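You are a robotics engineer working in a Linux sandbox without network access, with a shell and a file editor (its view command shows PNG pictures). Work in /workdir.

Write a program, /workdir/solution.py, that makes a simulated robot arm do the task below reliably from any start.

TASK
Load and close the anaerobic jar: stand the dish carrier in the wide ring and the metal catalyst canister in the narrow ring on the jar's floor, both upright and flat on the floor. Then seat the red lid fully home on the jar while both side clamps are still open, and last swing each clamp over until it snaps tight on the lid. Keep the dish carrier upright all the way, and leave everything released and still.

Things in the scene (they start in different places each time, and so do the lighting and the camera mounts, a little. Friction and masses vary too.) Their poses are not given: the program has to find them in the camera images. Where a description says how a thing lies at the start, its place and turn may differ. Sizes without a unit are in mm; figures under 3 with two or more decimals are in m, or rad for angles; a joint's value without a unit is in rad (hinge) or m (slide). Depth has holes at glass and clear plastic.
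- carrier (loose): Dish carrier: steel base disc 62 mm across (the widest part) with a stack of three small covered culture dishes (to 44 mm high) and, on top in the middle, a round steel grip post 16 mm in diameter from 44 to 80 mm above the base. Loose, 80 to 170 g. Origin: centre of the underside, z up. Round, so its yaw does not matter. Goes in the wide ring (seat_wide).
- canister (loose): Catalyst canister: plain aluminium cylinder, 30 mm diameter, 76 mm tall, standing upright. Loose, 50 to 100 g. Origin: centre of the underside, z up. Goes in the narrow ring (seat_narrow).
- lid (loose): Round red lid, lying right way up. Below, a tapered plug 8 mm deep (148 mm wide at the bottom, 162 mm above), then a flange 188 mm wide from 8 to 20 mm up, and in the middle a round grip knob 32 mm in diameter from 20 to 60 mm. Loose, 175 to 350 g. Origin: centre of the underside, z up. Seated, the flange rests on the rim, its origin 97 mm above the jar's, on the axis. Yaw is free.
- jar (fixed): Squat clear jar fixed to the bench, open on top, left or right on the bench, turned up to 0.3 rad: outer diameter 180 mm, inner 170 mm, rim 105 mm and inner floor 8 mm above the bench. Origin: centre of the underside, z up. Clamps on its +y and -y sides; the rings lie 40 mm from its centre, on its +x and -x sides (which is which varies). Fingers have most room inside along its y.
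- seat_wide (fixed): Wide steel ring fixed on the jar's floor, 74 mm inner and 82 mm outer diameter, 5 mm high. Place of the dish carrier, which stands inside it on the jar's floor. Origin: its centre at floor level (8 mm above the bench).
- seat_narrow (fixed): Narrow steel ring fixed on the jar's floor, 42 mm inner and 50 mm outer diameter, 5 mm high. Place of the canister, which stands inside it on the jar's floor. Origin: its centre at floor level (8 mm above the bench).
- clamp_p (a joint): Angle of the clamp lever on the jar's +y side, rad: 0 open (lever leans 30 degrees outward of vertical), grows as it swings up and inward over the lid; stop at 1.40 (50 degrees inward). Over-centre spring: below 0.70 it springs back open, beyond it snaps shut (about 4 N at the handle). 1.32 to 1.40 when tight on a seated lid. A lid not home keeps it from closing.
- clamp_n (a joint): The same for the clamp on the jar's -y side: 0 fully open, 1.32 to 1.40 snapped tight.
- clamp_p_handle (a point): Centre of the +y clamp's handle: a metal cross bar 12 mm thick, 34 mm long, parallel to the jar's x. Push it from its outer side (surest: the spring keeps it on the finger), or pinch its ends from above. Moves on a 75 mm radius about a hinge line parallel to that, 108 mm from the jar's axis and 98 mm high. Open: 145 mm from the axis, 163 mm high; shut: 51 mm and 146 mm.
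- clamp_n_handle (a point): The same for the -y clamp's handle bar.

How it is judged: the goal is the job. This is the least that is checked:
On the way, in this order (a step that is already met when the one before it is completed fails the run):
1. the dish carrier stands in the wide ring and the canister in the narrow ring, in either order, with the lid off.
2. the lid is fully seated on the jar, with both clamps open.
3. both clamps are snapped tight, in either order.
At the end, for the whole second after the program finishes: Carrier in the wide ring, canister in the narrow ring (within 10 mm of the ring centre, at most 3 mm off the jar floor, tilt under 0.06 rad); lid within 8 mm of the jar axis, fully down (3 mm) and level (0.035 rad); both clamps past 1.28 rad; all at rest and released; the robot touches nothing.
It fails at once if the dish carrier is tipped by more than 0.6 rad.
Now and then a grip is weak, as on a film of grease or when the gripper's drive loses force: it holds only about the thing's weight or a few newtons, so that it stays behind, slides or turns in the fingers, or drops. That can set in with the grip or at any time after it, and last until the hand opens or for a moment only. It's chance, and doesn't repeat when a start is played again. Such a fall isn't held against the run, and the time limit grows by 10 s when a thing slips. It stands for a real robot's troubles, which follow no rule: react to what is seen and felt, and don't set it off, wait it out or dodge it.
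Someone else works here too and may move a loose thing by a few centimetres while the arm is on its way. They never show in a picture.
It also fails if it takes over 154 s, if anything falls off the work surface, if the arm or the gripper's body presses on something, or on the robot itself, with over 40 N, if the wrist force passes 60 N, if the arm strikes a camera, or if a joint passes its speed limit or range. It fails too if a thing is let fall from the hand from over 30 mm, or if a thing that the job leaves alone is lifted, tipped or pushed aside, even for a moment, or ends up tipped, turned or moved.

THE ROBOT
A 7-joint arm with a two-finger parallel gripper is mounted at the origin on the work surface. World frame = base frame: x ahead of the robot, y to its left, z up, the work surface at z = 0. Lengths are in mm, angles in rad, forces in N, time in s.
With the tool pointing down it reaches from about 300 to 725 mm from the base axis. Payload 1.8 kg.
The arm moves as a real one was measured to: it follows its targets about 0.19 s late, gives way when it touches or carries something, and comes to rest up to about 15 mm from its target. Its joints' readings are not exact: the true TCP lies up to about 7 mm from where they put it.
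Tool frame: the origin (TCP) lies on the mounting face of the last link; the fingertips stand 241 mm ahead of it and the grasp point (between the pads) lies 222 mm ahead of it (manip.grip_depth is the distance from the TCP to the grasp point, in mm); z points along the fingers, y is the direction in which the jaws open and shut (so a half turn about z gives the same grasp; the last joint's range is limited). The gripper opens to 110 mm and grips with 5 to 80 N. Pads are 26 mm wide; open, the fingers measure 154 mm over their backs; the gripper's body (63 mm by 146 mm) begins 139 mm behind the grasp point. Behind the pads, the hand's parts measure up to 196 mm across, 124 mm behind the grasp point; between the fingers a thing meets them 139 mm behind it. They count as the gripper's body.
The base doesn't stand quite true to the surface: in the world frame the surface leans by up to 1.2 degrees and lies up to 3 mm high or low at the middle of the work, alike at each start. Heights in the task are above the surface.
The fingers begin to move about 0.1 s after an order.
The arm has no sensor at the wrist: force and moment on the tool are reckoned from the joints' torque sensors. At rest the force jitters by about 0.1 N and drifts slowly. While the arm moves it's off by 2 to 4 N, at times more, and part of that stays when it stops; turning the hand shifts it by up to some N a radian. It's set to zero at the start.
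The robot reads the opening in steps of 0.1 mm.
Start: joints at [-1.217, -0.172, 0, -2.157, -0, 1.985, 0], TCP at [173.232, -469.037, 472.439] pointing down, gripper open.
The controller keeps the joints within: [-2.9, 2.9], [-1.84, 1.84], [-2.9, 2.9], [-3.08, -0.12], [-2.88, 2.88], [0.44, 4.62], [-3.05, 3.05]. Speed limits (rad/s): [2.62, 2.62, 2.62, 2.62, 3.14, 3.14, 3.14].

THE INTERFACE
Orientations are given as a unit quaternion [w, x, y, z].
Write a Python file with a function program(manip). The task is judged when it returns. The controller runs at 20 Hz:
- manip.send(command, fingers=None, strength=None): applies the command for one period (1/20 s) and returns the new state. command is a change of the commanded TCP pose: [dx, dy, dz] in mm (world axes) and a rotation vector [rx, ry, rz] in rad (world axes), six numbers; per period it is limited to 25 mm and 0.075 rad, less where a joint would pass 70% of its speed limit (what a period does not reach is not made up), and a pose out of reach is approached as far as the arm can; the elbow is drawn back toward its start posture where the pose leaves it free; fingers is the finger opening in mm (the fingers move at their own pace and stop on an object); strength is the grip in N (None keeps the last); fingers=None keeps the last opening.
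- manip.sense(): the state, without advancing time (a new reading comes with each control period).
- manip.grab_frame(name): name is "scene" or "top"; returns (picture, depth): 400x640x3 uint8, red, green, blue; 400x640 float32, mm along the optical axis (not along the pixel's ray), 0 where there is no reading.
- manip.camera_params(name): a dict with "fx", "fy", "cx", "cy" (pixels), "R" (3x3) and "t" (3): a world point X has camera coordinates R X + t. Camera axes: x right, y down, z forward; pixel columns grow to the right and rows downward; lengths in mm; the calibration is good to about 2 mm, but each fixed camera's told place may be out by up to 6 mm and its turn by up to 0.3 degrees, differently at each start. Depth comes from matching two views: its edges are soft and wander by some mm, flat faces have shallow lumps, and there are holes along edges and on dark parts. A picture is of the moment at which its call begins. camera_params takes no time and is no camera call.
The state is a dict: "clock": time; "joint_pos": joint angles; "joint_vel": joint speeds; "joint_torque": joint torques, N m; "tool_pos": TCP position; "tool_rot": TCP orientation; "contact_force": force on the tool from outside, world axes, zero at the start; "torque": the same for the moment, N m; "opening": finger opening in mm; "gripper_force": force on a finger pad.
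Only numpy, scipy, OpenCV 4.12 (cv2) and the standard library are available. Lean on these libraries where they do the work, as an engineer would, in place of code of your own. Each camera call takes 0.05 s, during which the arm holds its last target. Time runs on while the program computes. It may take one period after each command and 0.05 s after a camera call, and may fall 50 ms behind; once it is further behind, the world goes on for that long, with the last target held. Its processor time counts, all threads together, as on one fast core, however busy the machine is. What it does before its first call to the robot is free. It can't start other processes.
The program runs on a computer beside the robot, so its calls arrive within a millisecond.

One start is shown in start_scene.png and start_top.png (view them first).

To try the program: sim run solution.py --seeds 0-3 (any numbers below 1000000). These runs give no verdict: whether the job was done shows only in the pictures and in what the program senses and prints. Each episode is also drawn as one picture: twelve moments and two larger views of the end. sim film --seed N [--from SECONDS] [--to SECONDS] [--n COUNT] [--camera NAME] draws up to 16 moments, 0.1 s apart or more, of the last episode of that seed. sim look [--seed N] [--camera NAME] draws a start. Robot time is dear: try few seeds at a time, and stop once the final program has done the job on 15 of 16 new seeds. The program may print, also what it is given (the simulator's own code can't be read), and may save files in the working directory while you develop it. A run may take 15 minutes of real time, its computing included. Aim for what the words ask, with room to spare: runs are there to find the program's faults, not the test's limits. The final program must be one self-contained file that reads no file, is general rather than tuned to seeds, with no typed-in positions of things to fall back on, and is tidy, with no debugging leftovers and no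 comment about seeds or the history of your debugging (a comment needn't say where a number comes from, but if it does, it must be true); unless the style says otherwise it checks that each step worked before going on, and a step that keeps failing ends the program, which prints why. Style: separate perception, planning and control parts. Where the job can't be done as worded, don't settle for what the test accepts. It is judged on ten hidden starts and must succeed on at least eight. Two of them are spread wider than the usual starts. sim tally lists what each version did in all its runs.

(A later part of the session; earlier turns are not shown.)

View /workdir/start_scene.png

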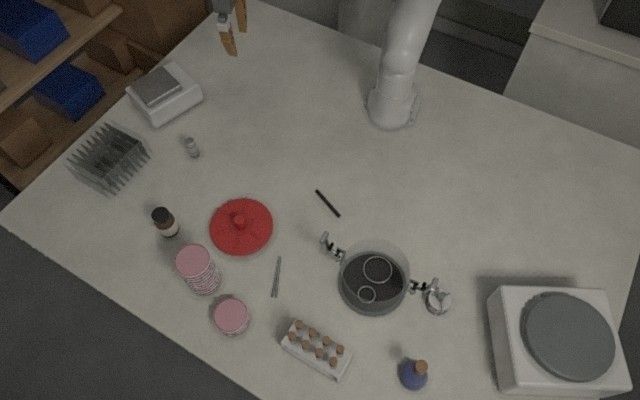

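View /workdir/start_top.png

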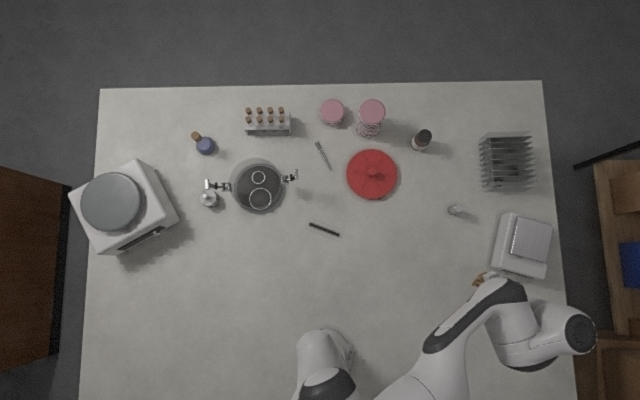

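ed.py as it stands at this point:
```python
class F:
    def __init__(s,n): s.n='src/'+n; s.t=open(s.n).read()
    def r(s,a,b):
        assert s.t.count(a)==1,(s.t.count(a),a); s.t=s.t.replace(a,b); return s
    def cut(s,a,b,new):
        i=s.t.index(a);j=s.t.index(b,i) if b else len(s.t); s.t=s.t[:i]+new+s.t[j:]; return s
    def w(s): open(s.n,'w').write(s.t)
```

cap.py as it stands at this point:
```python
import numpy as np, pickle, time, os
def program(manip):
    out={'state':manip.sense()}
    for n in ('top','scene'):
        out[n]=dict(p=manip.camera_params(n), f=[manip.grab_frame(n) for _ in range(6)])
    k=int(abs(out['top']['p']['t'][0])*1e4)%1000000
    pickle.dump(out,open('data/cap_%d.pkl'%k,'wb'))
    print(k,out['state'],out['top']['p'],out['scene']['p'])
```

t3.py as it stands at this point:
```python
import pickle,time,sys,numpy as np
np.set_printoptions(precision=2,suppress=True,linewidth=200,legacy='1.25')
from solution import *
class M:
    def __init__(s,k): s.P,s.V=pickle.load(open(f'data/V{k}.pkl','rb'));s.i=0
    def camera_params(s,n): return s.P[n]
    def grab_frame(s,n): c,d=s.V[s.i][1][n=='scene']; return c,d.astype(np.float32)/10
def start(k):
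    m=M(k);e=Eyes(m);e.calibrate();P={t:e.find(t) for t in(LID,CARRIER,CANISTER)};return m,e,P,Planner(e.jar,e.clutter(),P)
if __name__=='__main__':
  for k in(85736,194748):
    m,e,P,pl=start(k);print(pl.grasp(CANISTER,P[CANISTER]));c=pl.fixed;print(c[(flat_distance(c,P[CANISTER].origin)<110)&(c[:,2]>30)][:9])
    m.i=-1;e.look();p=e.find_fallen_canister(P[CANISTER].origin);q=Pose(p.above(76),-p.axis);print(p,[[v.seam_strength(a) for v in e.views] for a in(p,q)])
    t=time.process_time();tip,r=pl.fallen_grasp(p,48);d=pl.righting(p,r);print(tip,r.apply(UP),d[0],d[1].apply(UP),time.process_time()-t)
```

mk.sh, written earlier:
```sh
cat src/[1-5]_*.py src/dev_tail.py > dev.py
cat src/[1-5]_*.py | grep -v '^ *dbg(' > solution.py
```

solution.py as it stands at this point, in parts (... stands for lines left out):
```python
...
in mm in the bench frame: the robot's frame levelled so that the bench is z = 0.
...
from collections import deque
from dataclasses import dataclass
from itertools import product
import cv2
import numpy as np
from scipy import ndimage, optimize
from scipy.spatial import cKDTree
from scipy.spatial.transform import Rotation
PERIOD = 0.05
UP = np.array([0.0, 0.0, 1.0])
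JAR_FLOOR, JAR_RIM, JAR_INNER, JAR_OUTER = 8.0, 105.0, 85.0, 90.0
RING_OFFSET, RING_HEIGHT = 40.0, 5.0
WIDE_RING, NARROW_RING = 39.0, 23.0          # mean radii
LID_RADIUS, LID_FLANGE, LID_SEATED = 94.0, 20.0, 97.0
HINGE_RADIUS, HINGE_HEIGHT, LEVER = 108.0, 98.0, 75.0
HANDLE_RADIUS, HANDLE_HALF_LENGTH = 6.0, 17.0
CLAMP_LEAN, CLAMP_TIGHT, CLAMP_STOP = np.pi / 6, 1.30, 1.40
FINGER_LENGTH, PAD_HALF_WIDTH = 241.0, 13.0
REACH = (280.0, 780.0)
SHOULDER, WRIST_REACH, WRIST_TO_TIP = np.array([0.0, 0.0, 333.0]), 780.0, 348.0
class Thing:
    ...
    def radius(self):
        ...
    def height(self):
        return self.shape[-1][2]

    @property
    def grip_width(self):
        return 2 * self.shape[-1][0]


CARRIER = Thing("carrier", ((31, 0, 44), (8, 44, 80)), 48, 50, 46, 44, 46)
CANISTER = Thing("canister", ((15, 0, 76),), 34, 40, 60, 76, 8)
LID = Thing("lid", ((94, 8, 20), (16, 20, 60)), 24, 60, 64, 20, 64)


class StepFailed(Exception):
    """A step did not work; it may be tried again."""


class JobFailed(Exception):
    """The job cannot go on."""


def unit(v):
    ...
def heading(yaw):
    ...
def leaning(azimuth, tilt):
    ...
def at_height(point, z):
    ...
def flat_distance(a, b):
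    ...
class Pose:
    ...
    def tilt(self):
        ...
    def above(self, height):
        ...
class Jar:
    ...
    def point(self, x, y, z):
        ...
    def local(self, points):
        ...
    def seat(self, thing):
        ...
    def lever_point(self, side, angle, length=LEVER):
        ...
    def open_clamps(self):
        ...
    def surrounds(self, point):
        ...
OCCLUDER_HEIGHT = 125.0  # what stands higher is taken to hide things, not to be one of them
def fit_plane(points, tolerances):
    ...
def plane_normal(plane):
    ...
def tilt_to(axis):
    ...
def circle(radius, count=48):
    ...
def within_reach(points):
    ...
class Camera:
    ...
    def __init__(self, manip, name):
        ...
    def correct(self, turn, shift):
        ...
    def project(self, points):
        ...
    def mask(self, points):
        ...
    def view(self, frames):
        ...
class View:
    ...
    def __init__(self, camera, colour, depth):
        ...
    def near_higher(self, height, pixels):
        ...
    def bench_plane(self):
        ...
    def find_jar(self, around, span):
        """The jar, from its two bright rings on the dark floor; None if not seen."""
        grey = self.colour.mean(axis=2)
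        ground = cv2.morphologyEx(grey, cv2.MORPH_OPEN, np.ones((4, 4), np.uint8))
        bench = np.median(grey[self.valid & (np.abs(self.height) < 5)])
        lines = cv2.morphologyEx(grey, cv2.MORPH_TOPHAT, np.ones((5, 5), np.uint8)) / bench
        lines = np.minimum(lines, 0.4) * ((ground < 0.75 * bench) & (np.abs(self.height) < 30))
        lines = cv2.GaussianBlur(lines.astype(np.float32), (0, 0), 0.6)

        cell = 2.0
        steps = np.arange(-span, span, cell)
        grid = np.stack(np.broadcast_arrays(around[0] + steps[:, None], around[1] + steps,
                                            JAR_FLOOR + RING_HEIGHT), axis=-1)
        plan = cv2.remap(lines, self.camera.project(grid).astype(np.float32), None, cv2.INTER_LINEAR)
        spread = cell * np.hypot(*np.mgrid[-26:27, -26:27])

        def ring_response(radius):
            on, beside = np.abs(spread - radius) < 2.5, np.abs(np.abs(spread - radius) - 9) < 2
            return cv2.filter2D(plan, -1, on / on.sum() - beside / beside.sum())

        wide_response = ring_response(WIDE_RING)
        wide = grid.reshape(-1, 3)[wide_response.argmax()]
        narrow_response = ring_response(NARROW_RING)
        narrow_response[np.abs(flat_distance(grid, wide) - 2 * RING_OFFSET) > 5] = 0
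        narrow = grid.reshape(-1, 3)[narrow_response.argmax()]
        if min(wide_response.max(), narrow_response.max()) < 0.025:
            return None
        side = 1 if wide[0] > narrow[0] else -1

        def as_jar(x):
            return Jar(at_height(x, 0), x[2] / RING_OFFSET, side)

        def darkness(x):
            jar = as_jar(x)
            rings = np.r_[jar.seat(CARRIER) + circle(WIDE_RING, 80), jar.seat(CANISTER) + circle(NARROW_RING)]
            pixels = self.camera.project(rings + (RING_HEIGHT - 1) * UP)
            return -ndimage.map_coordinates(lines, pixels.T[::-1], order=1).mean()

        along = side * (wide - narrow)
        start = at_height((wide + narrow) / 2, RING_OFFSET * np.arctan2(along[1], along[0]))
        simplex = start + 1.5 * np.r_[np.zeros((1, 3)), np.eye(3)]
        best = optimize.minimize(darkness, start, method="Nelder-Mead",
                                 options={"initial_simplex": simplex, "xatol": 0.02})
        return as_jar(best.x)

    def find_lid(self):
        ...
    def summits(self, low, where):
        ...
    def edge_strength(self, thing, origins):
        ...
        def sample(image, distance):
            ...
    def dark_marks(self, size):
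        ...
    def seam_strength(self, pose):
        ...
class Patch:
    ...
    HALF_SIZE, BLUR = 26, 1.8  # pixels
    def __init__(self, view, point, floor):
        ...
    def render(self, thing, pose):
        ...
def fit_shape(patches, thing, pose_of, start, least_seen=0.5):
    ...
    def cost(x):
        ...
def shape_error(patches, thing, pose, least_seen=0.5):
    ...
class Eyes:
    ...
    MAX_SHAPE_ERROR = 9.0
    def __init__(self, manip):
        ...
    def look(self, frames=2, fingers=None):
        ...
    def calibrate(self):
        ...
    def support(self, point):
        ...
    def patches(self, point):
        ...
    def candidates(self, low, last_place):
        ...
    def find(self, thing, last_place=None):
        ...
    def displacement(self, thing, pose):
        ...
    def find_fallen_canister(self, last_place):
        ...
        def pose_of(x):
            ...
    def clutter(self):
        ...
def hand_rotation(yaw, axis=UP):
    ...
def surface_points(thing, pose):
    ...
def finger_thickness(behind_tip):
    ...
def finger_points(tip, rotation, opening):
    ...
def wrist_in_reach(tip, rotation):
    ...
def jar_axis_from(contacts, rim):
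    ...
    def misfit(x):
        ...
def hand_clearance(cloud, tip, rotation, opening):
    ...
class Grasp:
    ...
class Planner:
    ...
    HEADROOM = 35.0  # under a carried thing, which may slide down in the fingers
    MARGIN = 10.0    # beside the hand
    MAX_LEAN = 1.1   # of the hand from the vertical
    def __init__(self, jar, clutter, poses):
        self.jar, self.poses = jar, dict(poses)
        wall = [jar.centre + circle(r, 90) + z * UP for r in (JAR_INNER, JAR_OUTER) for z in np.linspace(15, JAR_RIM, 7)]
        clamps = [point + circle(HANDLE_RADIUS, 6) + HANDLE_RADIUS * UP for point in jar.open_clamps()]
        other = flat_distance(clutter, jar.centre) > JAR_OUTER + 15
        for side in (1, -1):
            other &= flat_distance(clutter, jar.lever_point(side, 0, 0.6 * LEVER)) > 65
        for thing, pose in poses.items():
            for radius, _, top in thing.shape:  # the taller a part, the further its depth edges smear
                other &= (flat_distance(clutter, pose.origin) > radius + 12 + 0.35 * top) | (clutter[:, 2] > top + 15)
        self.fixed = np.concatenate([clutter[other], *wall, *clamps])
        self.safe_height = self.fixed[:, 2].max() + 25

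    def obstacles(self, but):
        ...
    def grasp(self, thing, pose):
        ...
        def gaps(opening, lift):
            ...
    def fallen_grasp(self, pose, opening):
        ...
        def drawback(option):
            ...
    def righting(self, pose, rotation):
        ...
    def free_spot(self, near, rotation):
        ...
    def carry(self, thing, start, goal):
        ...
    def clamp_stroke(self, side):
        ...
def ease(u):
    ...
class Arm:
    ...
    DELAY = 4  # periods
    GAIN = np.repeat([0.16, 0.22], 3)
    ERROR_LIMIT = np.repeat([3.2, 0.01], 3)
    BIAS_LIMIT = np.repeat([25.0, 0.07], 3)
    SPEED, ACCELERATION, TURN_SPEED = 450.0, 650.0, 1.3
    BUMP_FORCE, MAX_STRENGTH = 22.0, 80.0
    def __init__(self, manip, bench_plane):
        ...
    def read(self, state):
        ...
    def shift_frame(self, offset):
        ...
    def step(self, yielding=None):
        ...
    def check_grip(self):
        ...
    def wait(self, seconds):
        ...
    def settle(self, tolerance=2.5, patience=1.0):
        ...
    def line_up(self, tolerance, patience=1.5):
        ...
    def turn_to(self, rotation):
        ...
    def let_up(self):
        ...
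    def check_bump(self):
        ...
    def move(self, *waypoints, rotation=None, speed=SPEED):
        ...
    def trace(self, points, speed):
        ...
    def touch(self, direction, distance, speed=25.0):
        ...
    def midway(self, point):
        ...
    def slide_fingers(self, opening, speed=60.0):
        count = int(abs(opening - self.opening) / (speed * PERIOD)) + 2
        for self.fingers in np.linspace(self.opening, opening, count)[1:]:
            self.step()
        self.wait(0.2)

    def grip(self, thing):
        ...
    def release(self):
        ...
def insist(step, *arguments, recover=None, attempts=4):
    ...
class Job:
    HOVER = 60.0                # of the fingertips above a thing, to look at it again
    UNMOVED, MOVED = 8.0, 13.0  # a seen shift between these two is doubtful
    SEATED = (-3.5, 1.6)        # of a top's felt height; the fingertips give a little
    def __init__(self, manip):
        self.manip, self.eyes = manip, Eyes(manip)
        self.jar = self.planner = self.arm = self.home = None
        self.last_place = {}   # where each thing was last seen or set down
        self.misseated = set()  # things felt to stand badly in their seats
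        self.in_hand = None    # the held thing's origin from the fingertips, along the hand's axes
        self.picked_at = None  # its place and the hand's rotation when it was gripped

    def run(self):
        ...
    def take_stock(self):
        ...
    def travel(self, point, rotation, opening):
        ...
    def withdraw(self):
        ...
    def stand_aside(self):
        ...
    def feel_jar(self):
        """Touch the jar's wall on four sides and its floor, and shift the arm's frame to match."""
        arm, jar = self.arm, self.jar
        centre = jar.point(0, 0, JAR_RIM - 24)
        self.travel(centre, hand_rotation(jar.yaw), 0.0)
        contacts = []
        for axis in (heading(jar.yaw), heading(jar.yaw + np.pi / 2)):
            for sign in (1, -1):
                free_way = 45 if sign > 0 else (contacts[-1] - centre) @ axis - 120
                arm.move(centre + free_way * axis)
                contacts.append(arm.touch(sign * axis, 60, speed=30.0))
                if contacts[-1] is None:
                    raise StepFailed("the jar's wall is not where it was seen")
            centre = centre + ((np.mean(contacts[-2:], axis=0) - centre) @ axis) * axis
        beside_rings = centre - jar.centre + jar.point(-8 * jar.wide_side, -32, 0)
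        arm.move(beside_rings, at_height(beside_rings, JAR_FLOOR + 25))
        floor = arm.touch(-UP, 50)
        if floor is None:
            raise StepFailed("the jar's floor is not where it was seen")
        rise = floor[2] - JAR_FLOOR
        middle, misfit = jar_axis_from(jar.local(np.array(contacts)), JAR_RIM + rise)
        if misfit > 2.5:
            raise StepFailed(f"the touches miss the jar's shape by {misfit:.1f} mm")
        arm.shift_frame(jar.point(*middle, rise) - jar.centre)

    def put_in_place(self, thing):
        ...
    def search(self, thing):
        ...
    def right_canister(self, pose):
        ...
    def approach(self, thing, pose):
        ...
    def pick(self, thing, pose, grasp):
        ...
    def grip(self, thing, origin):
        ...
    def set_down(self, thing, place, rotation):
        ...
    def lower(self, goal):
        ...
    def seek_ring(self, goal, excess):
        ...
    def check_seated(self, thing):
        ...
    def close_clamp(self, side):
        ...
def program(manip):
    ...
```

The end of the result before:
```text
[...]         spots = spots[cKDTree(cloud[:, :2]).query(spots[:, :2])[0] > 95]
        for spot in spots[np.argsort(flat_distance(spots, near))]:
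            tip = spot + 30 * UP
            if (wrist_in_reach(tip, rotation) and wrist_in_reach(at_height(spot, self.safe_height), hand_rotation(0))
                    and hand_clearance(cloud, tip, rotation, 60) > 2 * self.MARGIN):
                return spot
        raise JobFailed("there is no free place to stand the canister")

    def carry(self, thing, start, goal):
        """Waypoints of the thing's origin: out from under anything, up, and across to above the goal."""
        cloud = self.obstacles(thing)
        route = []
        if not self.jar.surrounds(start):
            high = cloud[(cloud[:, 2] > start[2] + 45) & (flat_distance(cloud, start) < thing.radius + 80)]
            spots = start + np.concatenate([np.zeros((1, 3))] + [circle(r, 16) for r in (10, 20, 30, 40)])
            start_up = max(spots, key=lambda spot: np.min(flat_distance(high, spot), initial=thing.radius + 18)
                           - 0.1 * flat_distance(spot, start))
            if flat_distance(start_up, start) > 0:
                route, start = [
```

```bash
cd /workdir; python3 - <<'E'
from ed import F
F('3_plan.py').r("z * UP for r in (JAR_INNER, JAR_OUTER) for z","z * UP\n                for r in (JAR_INNER, JAR_OUTER) for z").w()
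F('4_ctl.py').r("        for self.fingers in np.linspace(self.opening, opening, count)[1:]:\n","        for width in np.linspace(self.opening, opening, count)[1:]:\n            self.fingers = width\n").w()
f=F('5_job.py').r("misfit > 2.5","misfit > 4")
f.r("= {}   # where","= {}    # where").r("None    # the held","None     # the held").r("None  # its place","None   # its place").w()
f=F('1_head.py')
f.cut('CARRIER = Thing','\n\nclass StepFailed','''CARRIER = Thing("carrier", ((31, 0, 44), (8, 44, 80)),
                grip_height=48, strength=50, opening=46, feel_height=44, feel_opening=46)
CANISTER = Thing("canister", ((15, 0, 76),),
                 grip_height=34, strength=40, opening=60, feel_height=76, feel_opening=8)
LID = Thing("lid", ((94, 8, 20), (16, 20, 60)),
            grip_height=24, strength=60, opening=64, feel_height=20, feel_opening=64)
''').w()
E
sh mk.sh; grep -n -i "dbg\|seed" solution.py; sim run solution.py --seeds 100-103
```

```text
seed 100: ran (100.93 s, 0.43 s of it while the program computed)
  peaks (forces smoothed over 0.04 s; joint_speed as a share of its limit): {'wrist_N': 7.79, 'joint_speed': 0.58}
  printed:
    The canister is seated: its top is felt +0.4 mm from its due height.
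    The carrier is seated: its top is felt +0.0 mm from its due height.
    The lid is seated: its top is felt +0.0 mm from its due height.
    Clamp +1 is tight: its handle's top is felt at 154.3 mm.
    Clamp -1 is tight: its handle's top is felt at 152.8 mm.
    The jar is loaded, closed and clamped.
seed 101: ran (99.46 s, 0.41 s of it while the program computed)
  peaks (forces smoothed over 0.04 s; joint_speed as a share of its limit): {'wrist_N': 10.9, 'joint_speed': 0.57}
  printed:
    The canister is seated: its top is felt +0.3 mm from its due height.
    The carrier is seated: its top is felt -0.2 mm from its due height.
    The lid is seated: its top is felt -0.1 mm from its due height.
    Clamp +1 is tight: its handle's top is felt at 154.2 mm.
    Clamp -1 is tight: its handle's top is felt at 154.0 mm.
    The jar is loaded, closed and clamped.
seed 102: ran (103.63 s, 0.43 s of it while the program computed)
  peaks (forces smoothed over 0.04 s; joint_speed as a share of its limit): {'wrist_N': 9.6, 'joint_speed': 0.58}; upsets: ['carrier was moved 26 mm at 41.8 s']
  printed:
    The canister is seated: its top is felt +0.2 mm from its due height.
    The carrier is seated: its top is felt -0.3 mm from its due height.
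    The lid is seated: its top is felt -0.2 mm from its due height.
    Clamp +1 is tight: its handle's top is felt at 153.5 mm.
    Clamp -1 is tight: its handle's top is felt at 152.9 mm.
    The jar is loaded, closed and clamped.
seed 103: ran (101.02 s, 0.52 s of it while the program computed)
  peaks (forces smoothed over 0.04 s; joint_speed as a share of its limit): {'wrist_N': 9.26, 'joint_speed': 0.53}; upsets: ['carrier was moved 18 mm at 39.1 s']
  printed:
    The canister is seated: its top is felt +0.1 mm from its due height.
    The carrier is seated: its top is felt -0.2 mm from its due height.
    The lid is seated: its top is felt -0.1 mm from its due height.
    Clamp +1 is tight: its handle's top is felt at 153.3 mm.
    Clamp -1 is tight: its handle's top is felt at 153.6 mm.
    The jar is loaded, closed and clamped.
seed 100 drawn, picture: /workdir/pics/film_35_100.png
seed 101 drawn, picture: /workdir/pics/film_35_101.png
seed 102 drawn, picture: /workdir/pics/film_35_102.png
seed 103 drawn, picture: /workdir/pics/film_35_103.png
4 run
```

```bash
cd /workdir; sim film --seed 102 --from 70 --to 74 --n 1 --camera scene; sim run solution.py --seeds 104-107
```

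View /workdir/pics/film_35_102.png

```text
picture: /workdir/pics/part_1_102.png
seed 104: ran (144.55 s, 0.4 s of it while the program computed)
  peaks (forces smoothed over 0.04 s; joint_speed as a share of its limit): {'wrist_N': 9.82, 'joint_speed': 0.62}
  printed:
    The canister is seated: its top is felt +0.6 mm from its due height.
    The carrier is seated: its top is felt -0.5 mm from its due height.
    put_in_place, attempt 1: the grip on the lid went weak
    The lid is seated: its top is felt -0.5 mm from its due height.
    Clamp +1 is tight: its handle's top is felt at 153.0 mm.
    Clamp -1 is tight: its handle's top is felt at 151.4 mm.
    The jar is loaded, closed and clamped.
seed 105: ran (104.96 s, 0.41 s of it while the program computed)
  peaks (forces smoothed over 0.04 s; joint_speed as a share of its limit): {'wrist_N': 8.93, 'joint_speed': 0.57}; upsets: ['carrier was moved 29 mm at 41.0 s']
  printed:
    The canister is seated: its top is felt +0.1 mm from its due height.
    The carrier is seated: its top is felt -0.1 mm from its due height.
    The lid is seated: its top is felt -0.6 mm from its due height.
    Clamp +1 is tight: its handle's top is felt at 152.9 mm.
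    Clamp -1 is tight: its handle's top is felt at 151.9 mm.
    The jar is loaded, closed and clamped.
seed 106: ran (99.12 s, 0.37 s of it while the program computed)
  peaks (forces smoothed over 0.04 s; joint_speed as a share of its limit): {'wrist_N': 8.59, 'joint_speed': 0.53}
  printed:
    The canister is seated: its top is felt +0.3 mm from its due height.
    The carrier is seated: its top is felt -0.7 mm from its due height.
    The lid is seated: its top is felt -0.6 mm from its due height.
    Clamp +1 is tight: its handle's top is felt at 152.9 mm.
    Clamp -1 is tight: its handle's top is felt at 152.5 mm.
    The jar is loaded, closed and clamped.
seed 107: ran (99.57 s, 0.37 s of it while the program computed)
  peaks (forces smoothed over 0.04 s; joint_speed as a share of its limit): {'wrist_N': 9.6, 'joint_speed': 0.62}
  printed:
    The canister is seated: its top is felt +0.6 mm from its due height.
    The carrier is seated: its top is felt +0.1 mm from its due height.
    The lid is seated: its top is felt +0.2 mm from its due height.
    Clamp +1 is tight: its handle's top is felt at 154.2 mm.
    Clamp -1 is tight: its handle's top is felt at 153.7 mm.
    The jar is loaded, closed and clamped.
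seed 104 drawn, picture: /workdir/pics/film_39_104.png
seed 105 drawn, picture: /workdir/pics/film_39_105.png
seed 106 drawn, picture: /workdir/pics/film_39_106.png
seed 107 drawn, picture: /workdir/pics/film_39_107.png
4 run
```

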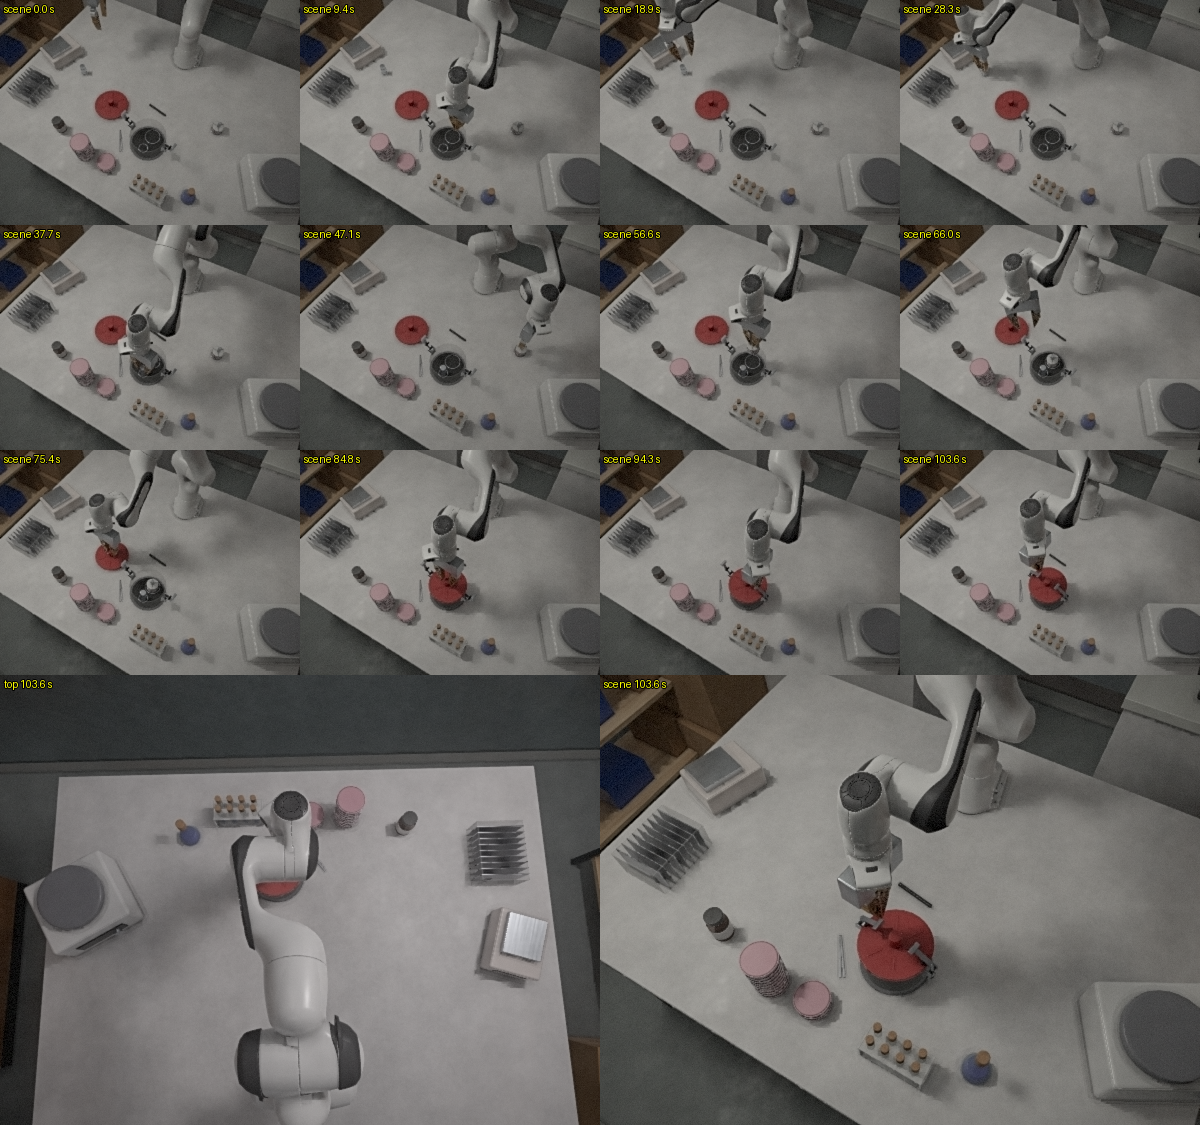

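```bash
cd /workdir; sim film --seed 104 --from 76 --to 121 --n 16; cp $(ls -t pics/part_*_104.png | head -1) pics/a.png
```

View /workdir/pics/film_39_104.png

View /workdir/pics/a.png

```text
picture: /workdir/pics/part_2_104.png
```

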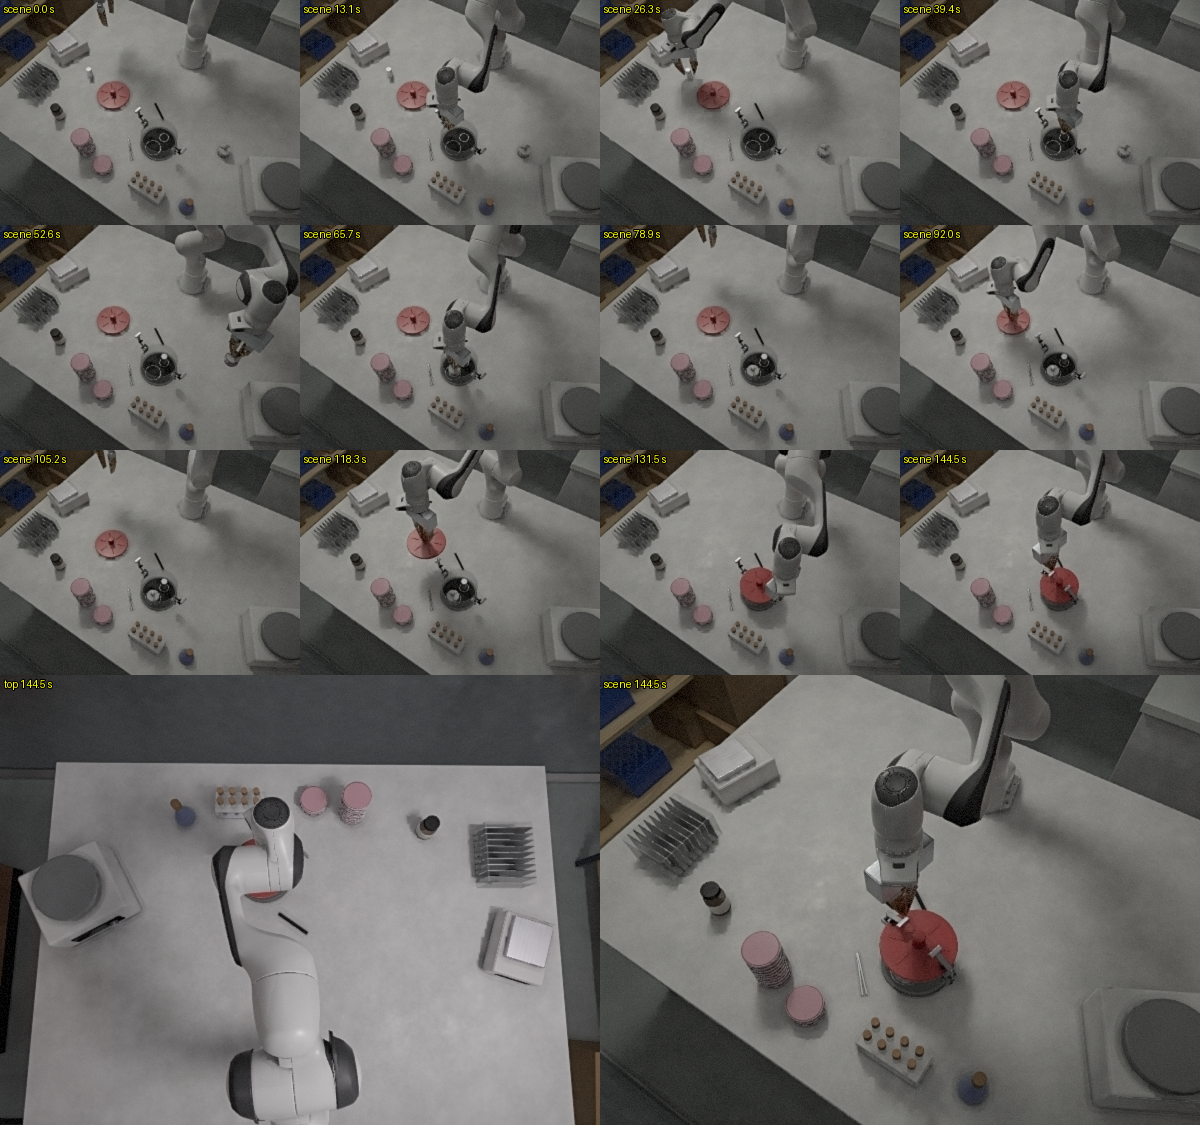

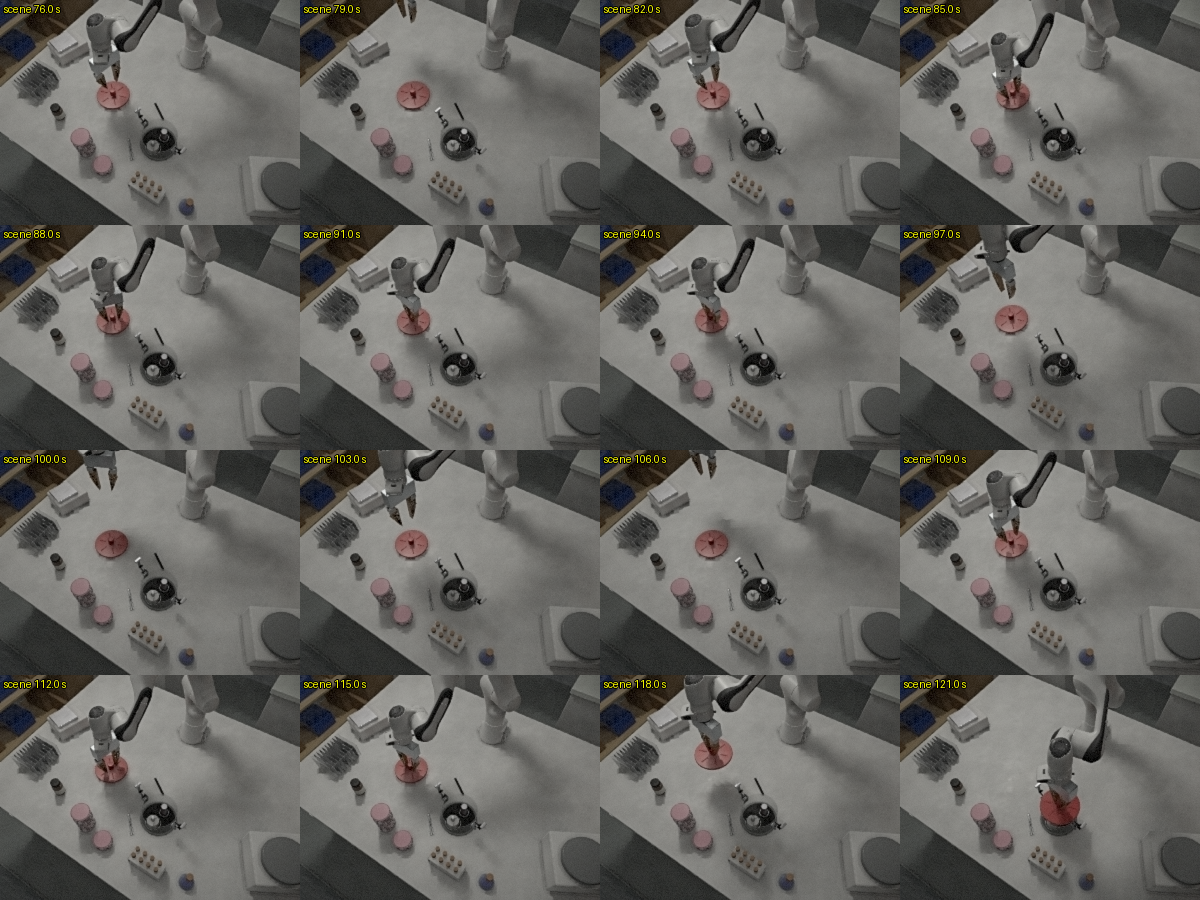

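```bash
cd /workdir; sim run cap.py --seeds 104 | head -1; mv data/cap_*.pkl data/s104.pkl; python3 - <<'E'
from ed import F
f=F('2_perc.py')
f.r("        self.red = colour[..., 0] > 1.45 * np.maximum(colour[..., 1], colour[..., 2]) + 3\n","""        red, green, blue = colour.transpose(2, 0, 1)
        self.redness = (red - np.abs(green - blue)) / (np.maximum(green, blue) + 2)
""")
f.r("def find_lid(self):","def find_lid(self, least_redness):").r("ndimage.label(self.red & ","ndimage.label((self.redness > least_redness) & ")
f.r("peak & ~self.red & ","peak & (self.redness < LID_REDNESS[0]) & ")
f.r("one of them\n","one of them\nLID_REDNESS = (1.4, 1.25, 1.12)  # thresholds to try, as glare can make the lid pale\n")
f.r("            pose, seen = max((view.find_lid() for view in self.views), key=lambda found: found[1])\n","            sightings = [view.find_lid(redness) for redness in LID_REDNESS for view in self.views]\n            pose, seen = max(sightings, key=lambda sighting: sighting[1])\n")
f.w()
f=F('5_job.py')
f.r("        pose = pose or self.search(thing)\n","        lost = pose is None\n        if lost:\n            pose = self.search(thing)\n")
f.r("self.approach(thing, pose))","self.approach(thing, pose, just_found=lost))").r("def approach(self, thing, pose):","def approach(self, thing, pose, just_found):").r("        just_found = False\n","")
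f.w()
E
sh mk.sh; cat > t4.py <<'E'
from t3 import *
import glob
class M2:
    def __init__(s,f): s.o=pickle.load(open(f,'rb'));s.i=0
    def camera_params(s,n): return s.o[n]['p']
    def grab_frame(s,n): s.i+=1; f=s.o[n]['f']; return f[s.i%len(f)]
def show(e): print('   ',[(None if p is None else p.origin.round(1).tolist(),round(s,2)) for v in e.views for r in LID_REDNESS for p,s in [v.find_lid(r)]])
e=Eyes(M2('data/s104.pkl'));e.calibrate();show(e);p=e.find(LID)
for v in e.views: print(np.percentile(v.redness[v.valid&(flat_distance(v.points,p.origin)<80)],[2,10,50,90]))
c=e.find(CANISTER);print(c);V=e.views
for v in V: e.views=[v];print(e.displacement(CANISTER,c),e.find(CANISTER))
for f in glob.glob('data/V*.pkl'):
    try: m,e,P,pl=start(f[6:-4])
    except Exception as x: print(f,x);continue
    D=[]
    for m.i in range(1,len(m.V)): e.look();d=e.displacement(LID,P[LID]);D.append(d and round(d,1))
    print(f,D)
E
python3 t4.py
```

```text
seed 104: ran (1.9 s)
    [([468.0, -247.7, 0.0], 1.0), ([467.5, -247.9, 0.0], 1.0), ([466.5, -245.5, 0.0], 0.67), ([470.2, -250.3, 0.0], 0.53), ([465.9, -247.3, 0.0], 0.94), ([465.3, -248.1, 0.0], 0.89)]
[1.85 1.92 2.07 2.18]
[1.21 1.26 1.41 1.56]
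Pose(origin=array([ 428.69, -444.1 ,    0.  ]), axis=array([0., 0., 1.]))
1.8338897936581637 Pose(origin=array([ 428.93, -443.93,    0.  ]), axis=array([0., 0., 1.]))
0.0 Pose(origin=array([ 429.13, -444.5 ,    0.  ]), axis=array([0., 0., 1.]))
data/V257516.pkl [0.3, 0.3, 1.1, 0.9, 0.4, 0.5, 0.5, 0.8, 1.2]
data/V310613.pkl [0.6, 0.5, 0.3, 0.3, 3.3, 3.2]
data/V26505.pkl [0.1, 0.4, 0.2, 1.4, 1.6]
data/V149728.pkl [0.1, 3.3, 0.2, 0.1, 0.1, 3.4]
data/V194748.pkl [0.1, 0.1, 0.2, 0.2]
data/V101037.pkl [0.4, 0.2, 0.3, 0.2, 0.5, 0.8]
data/V157811.pkl [0.0, 0.1, 0.2, 0.2]
data/V306632.pkl [0.5, 0.3, 0.2, 0.5, 0.3, 0.4, 0.4, 1.6, 1.7, 332.7, 332.9, 332.6]
data/V38464.pkl [0.0, 0.3, 0.3, 0.3, 0.0, 1.1]
data/V154176.pkl [0.7, 0.8, 0.4, 0.4, 0.5, 0.2, 2.9, 3.5]
data/V85736.pkl [0.1, 0.1, 1.0, 0.1]
data/V202804.pkl [0.1, 0.1, 0.0, 0.0, 0.9]
```

```bash
cd /workdir; cat src/[1-5]_*.py | sed 's/^        if min(wide_response.max/        O.append("ring %.2f"%min(wide_response.max(), narrow_response.max()))\n&/' > look.py; cat >> look.py <<'E'
O=[]
def dbg(*a):
    if a[0]=='find': O.append(a[1][:3]+' '+'/'.join('%.1f'%x[1] for x in a[2]))
def program(manip):
    j=Job(manip)
    try: j.take_stock()
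    except StepFailed as f: print('FAIL',f,O); return
    for t,p in j.planner.poses.items():
        g=j.planner.grasp(t,p);c=hand_clearance(j.planner.obstacles(t),p.above(t.grip_height),hand_rotation(g.yaw),g.opening)
        O.append('%s r%d z%d c%d%s'%(t.name[:3],np.hypot(*p.origin[:2]),p.origin[2],c,' NOCENTRE' if g.centring_yaw is None else ''))
    O.append('lidseen '+' '.join('%.2f'%max(v.find_lid(r)[1] for r in LID_REDNESS) for v in j.eyes.views))
    print('>',' | '.join(O),'safe %d'%j.planner.safe_height)
E
sim run look.py --seeds 200-239 | grep -E "^seed.*(ran|stopped)|>|FAIL|Error" | sed 's/: ran.*//' | paste - - | cut -c1-220
```

```text
seed 200	    > ring 0.16 | ring 0.24 | car 3.7/13.7 | can 7.1/14.2 | lid r526 z0 c86 | car r696 z0 c25 NOCENTRE | can r525 z0 c100 | lidseen 1.00 1.00 safe 193
seed 201	    > ring 0.21 | ring 0.26 | car 4.4/14.6 | can 3.8/12.0 | lid r638 z0 c29 | car r617 z0 c20 | can r447 z0 c100 | lidseen 1.00 0.89 safe 193
seed 202	    > ring 0.15 | ring 0.17 | car 4.6/14.9 | can 4.4/13.9 | lid r489 z0 c71 | car r609 z0 c100 | can r660 z0 c-2 NOCENTRE | lidseen 1.00 1.00 safe 193
seed 203	    > ring 0.23 | ring 0.25 | car 4.1/15.4 | can 4.9/15.7 | lid r672 z0 c87 | car r509 z0 c100 | can r660 z0 c24 | lidseen 1.00 1.00 safe 193
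seed 204	    > ring 0.25 | ring 0.20 | car 3.7/13.3 | can 3.1/14.1 | lid r533 z0 c100 | car r565 z0 c54 | can r674 z0 c76 | lidseen 1.00 1.00 safe 193
seed 205	    > ring 0.22 | ring 0.17 | car 4.2/14.6 | can 5.0/14.0 | lid r593 z0 c95 | car r678 z0 c24 | can r705 z0 c60 | lidseen 1.00 1.00 safe 193
seed 206	    > ring 0.16 | ring 0.23 | car 5.0/13.0 | can 5.5/14.3 | lid r625 z0 c29 | car r614 z0 c21 | can r637 z0 c70 | lidseen 0.92 0.92 safe 193
seed 207	    > ring 0.24 | ring 0.21 | car 4.7/14.2 | can 3.8/13.9 | lid r630 z0 c20 | car r625 z0 c81 | can r478 z0 c100 | lidseen 0.94 0.86 safe 193
seed 208	    > ring 0.16 | ring 0.18 | car 5.7/14.7 | can 4.7/15.2 | lid r654 z0 c52 | car r579 z0 c21 NOCENTRE | can r624 z0 c86 | lidseen 1.00 0.97 safe 193
seed 209	    > ring 0.21 | ring 0.20 | car 3.3/14.1 | can 5.7/14.3 | lid r617 z0 c55 | car r601 z0 c36 | can r671 z0 c19 | lidseen 1.00 1.00 safe 193
seed 210	    > ring 0.25 | ring 0.17 | car 4.8/15.0 | can 4.2/15.2 | lid r565 z0 c62 | car r576 z0 c20 NOCENTRE | can r643 z0 c39 | lidseen 1.00 1.00 safe 193
seed 211	    > ring 0.15 | ring 0.23 | car 4.0/14.7 | can 4.5/14.4 | lid r565 z0 c100 | car r609 z0 c23 | can r505 z0 c100 | lidseen 1.00 1.00 safe 193
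seed 212	    > ring 0.11 | ring 0.10 | car 5.5/15.0 | can 5.8/13.3 | lid r473 z0 c85 | car r605 z0 c31 | can r660 z0 c100 | lidseen 1.00 1.00 safe 193
seed 213	    > ring 0.23 | ring 0.18 | car 4.6/13.2 | can 4.7/14.1 | lid r570 z0 c93 | car r527 z0 c77 | can r605 z0 c44 | lidseen 1.00 1.00 safe 193
seed 214	    > ring 0.12 | ring 0.17 | car 3.4/14.7 | can 6.2/12.9 | lid r599 z0 c76 | car r693 z0 c63 | can r602 z0 c30 | lidseen 1.00 1.00 safe 193
seed 215	    > ring 0.22 | ring 0.18 | car 4.2/16.3 | can 6.0/12.7 | lid r559 z0 c37 | car r689 z0 c75 | can r655 z0 c32 | lidseen 1.00 0.94 safe 193
seed 216	    > ring 0.20 | ring 0.21 | car 4.3/15.8 | can 4.7/13.9 | lid r464 z0 c87 | car r537 z0 c100 | can r645 z0 c35 | lidseen 1.00 1.00 safe 193
seed 217	    > ring 0.16 | ring 0.24 | car 3.3/14.8 | can 4.5/13.7 | lid r585 z0 c100 | car r499 z0 c100 | can r653 z0 c62 | lidseen 1.00 1.00 safe 193
seed 218	    > ring 0.24 | ring 0.18 | car 5.7/15.0 | can 4.5/12.5 | lid r534 z0 c100 | car r615 z0 c100 | can r702 z0 c24 | lidseen 1.00 1.00 safe 193
seed 219	    FAIL the cameras do not agree on the jar's rings ['ring 0.20', 'ring 0.02']
seed 220	    > ring 0.22 | ring 0.20 | car 3.7/15.2 | can 4.7/14.2 | lid r666 z0 c100 | car r612 z0 c15 NOCENTRE | can r464 z0 c100 | lidseen 1.00 1.00 safe 193
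seed 221	    > ring 0.14 | ring 0.19 | car 5.6/14.9 | can 4.3/13.9 | lid r486 z0 c82 | car r644 z0 c88 | can r513 z0 c93 | lidseen 1.00 0.94 safe 193
seed 222	    > ring 0.17 | ring 0.17 | car 5.3/14.6 | can 6.6/14.0 | lid r463 z0 c71 | car r696 z0 c59 | can r698 z0 c27 | lidseen 1.00 1.00 safe 193
seed 223	    > ring 0.18 | ring 0.15 | car 3.8/14.1 | can 5.6/13.9 | lid r535 z0 c40 | car r626 z0 c100 | can r667 z0 c27 | lidseen 1.00 1.00 safe 193
seed 224	    > ring 0.17 | ring 0.14 | car 5.1/14.4 | can 5.5/13.2 | lid r617 z0 c100 | car r486 z0 c100 | can r679 z0 c28 NOCENTRE | lidseen 1.00 1.00 safe 193
seed 225	    > ring 0.22 | ring 0.17 | car 3.7/13.2 | can 5.7/14.0 | lid r558 z0 c100 | car r716 z0 c21 NOCENTRE | can r558 z0 c100 | lidseen 1.00 1.00 safe 193
seed 226	    > ring 0.16 | ring 0.19 | car 5.0/14.4 | can 4.9/14.4 | lid r598 z0 c84 | car r642 z0 c20 | can r696 z0 c100 | lidseen 1.00 1.00 safe 193
seed 227	    > ring 0.24 | ring 0.21 | car 5.0/14.2 | can 4.2/14.6 | lid r580 z0 c97 | car r676 z0 c13 | can r486 z0 c53 | lidseen 1.00 1.00 safe 193
seed 228	    > ring 0.19 | ring 0.18 | car 4.2/16.4 | can 6.0/13.1 | lid r629 z0 c97 | car r681 z0 c59 | can r579 z0 c42 | lidseen 1.00 1.00 safe 193
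seed 229	    > ring 0.16 | ring 0.22 | car 4.0/15.3 | can 3.5/13.4 | lid r708 z0 c43 | car r553 z0 c100 | can r635 z0 c94 | lidseen 1.00 0.86 safe 193
seed 230	    > ring 0.22 | ring 0.19 | car 3.3/15.2 | can 6.5/13.9 | lid r480 z0 c100 | car r695 z0 c11 | can r617 z0 c99 | lidseen 1.00 1.00 safe 193
seed 231	    > ring 0.18 | ring 0.12 | car 4.8/13.7 | can 4.9/14.9 | lid r529 z0 c100 | car r674 z0 c95 | can r702 z0 c48 | lidseen 1.00 1.00 safe 193
seed 232	    > ring 0.25 | ring 0.25 | car 5.3/12.3 | can 5.2/13.8 | lid r577 z0 c57 | car r589 z0 c57 | can r565 z0 c11 NOCENTRE | lidseen 0.97 1.00 safe 193
seed 233	    > ring 0.21 | ring 0.18 | car 4.8/14.7 | can 3.8/13.0 | lid r693 z0 c77 | car r654 z0 c100 | can r695 z0 c31 | lidseen 1.00 1.00 safe 193
seed 234	    > ring 0.23 | ring 0.26 | car 3.7/16.0 | can 5.9/14.4 | lid r597 z0 c100 | car r463 z0 c100 | can r716 z0 c33 | lidseen 1.00 0.97 safe 193
seed 235	    > ring 0.15 | ring 0.12 | car 4.5/14.0 | can 3.8/13.4 | lid r667 z0 c48 | car r614 z0 c24 | can r502 z0 c29 | lidseen 1.00 1.00 safe 193
seed 236	    > ring 0.21 | ring 0.17 | car 5.1/15.7 | can 6.1/13.7 | lid r549 z0 c40 | car r681 z0 c79 | can r633 z0 c100 | lidseen 1.00 1.00 safe 193
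seed 237	    > ring 0.14 | ring 0.21 | car 4.3/14.4 | can 3.6/14.2 | lid r679 z0 c63 | car r604 z0 c30 | can r603 z0 c100 | lidseen 1.00 0.89 safe 193
seed 238	    > ring 0.22 | ring 0.23 | car 4.7/14.7 | can 4.0/13.3 | lid r534 z0 c60 | car r543 z0 c100 | can r582 z0 c100 | lidseen 1.00 0.92 safe 193
seed 239	    > ring 0.16 | ring 0.15 | car 6.3/15.5 | can 6.9/12.5 | lid r547 z0 c39 | car r642 z0 c80 | can r700 z0 c21 NOCENTRE | lidseen 0.94 0.89 safe 193
```

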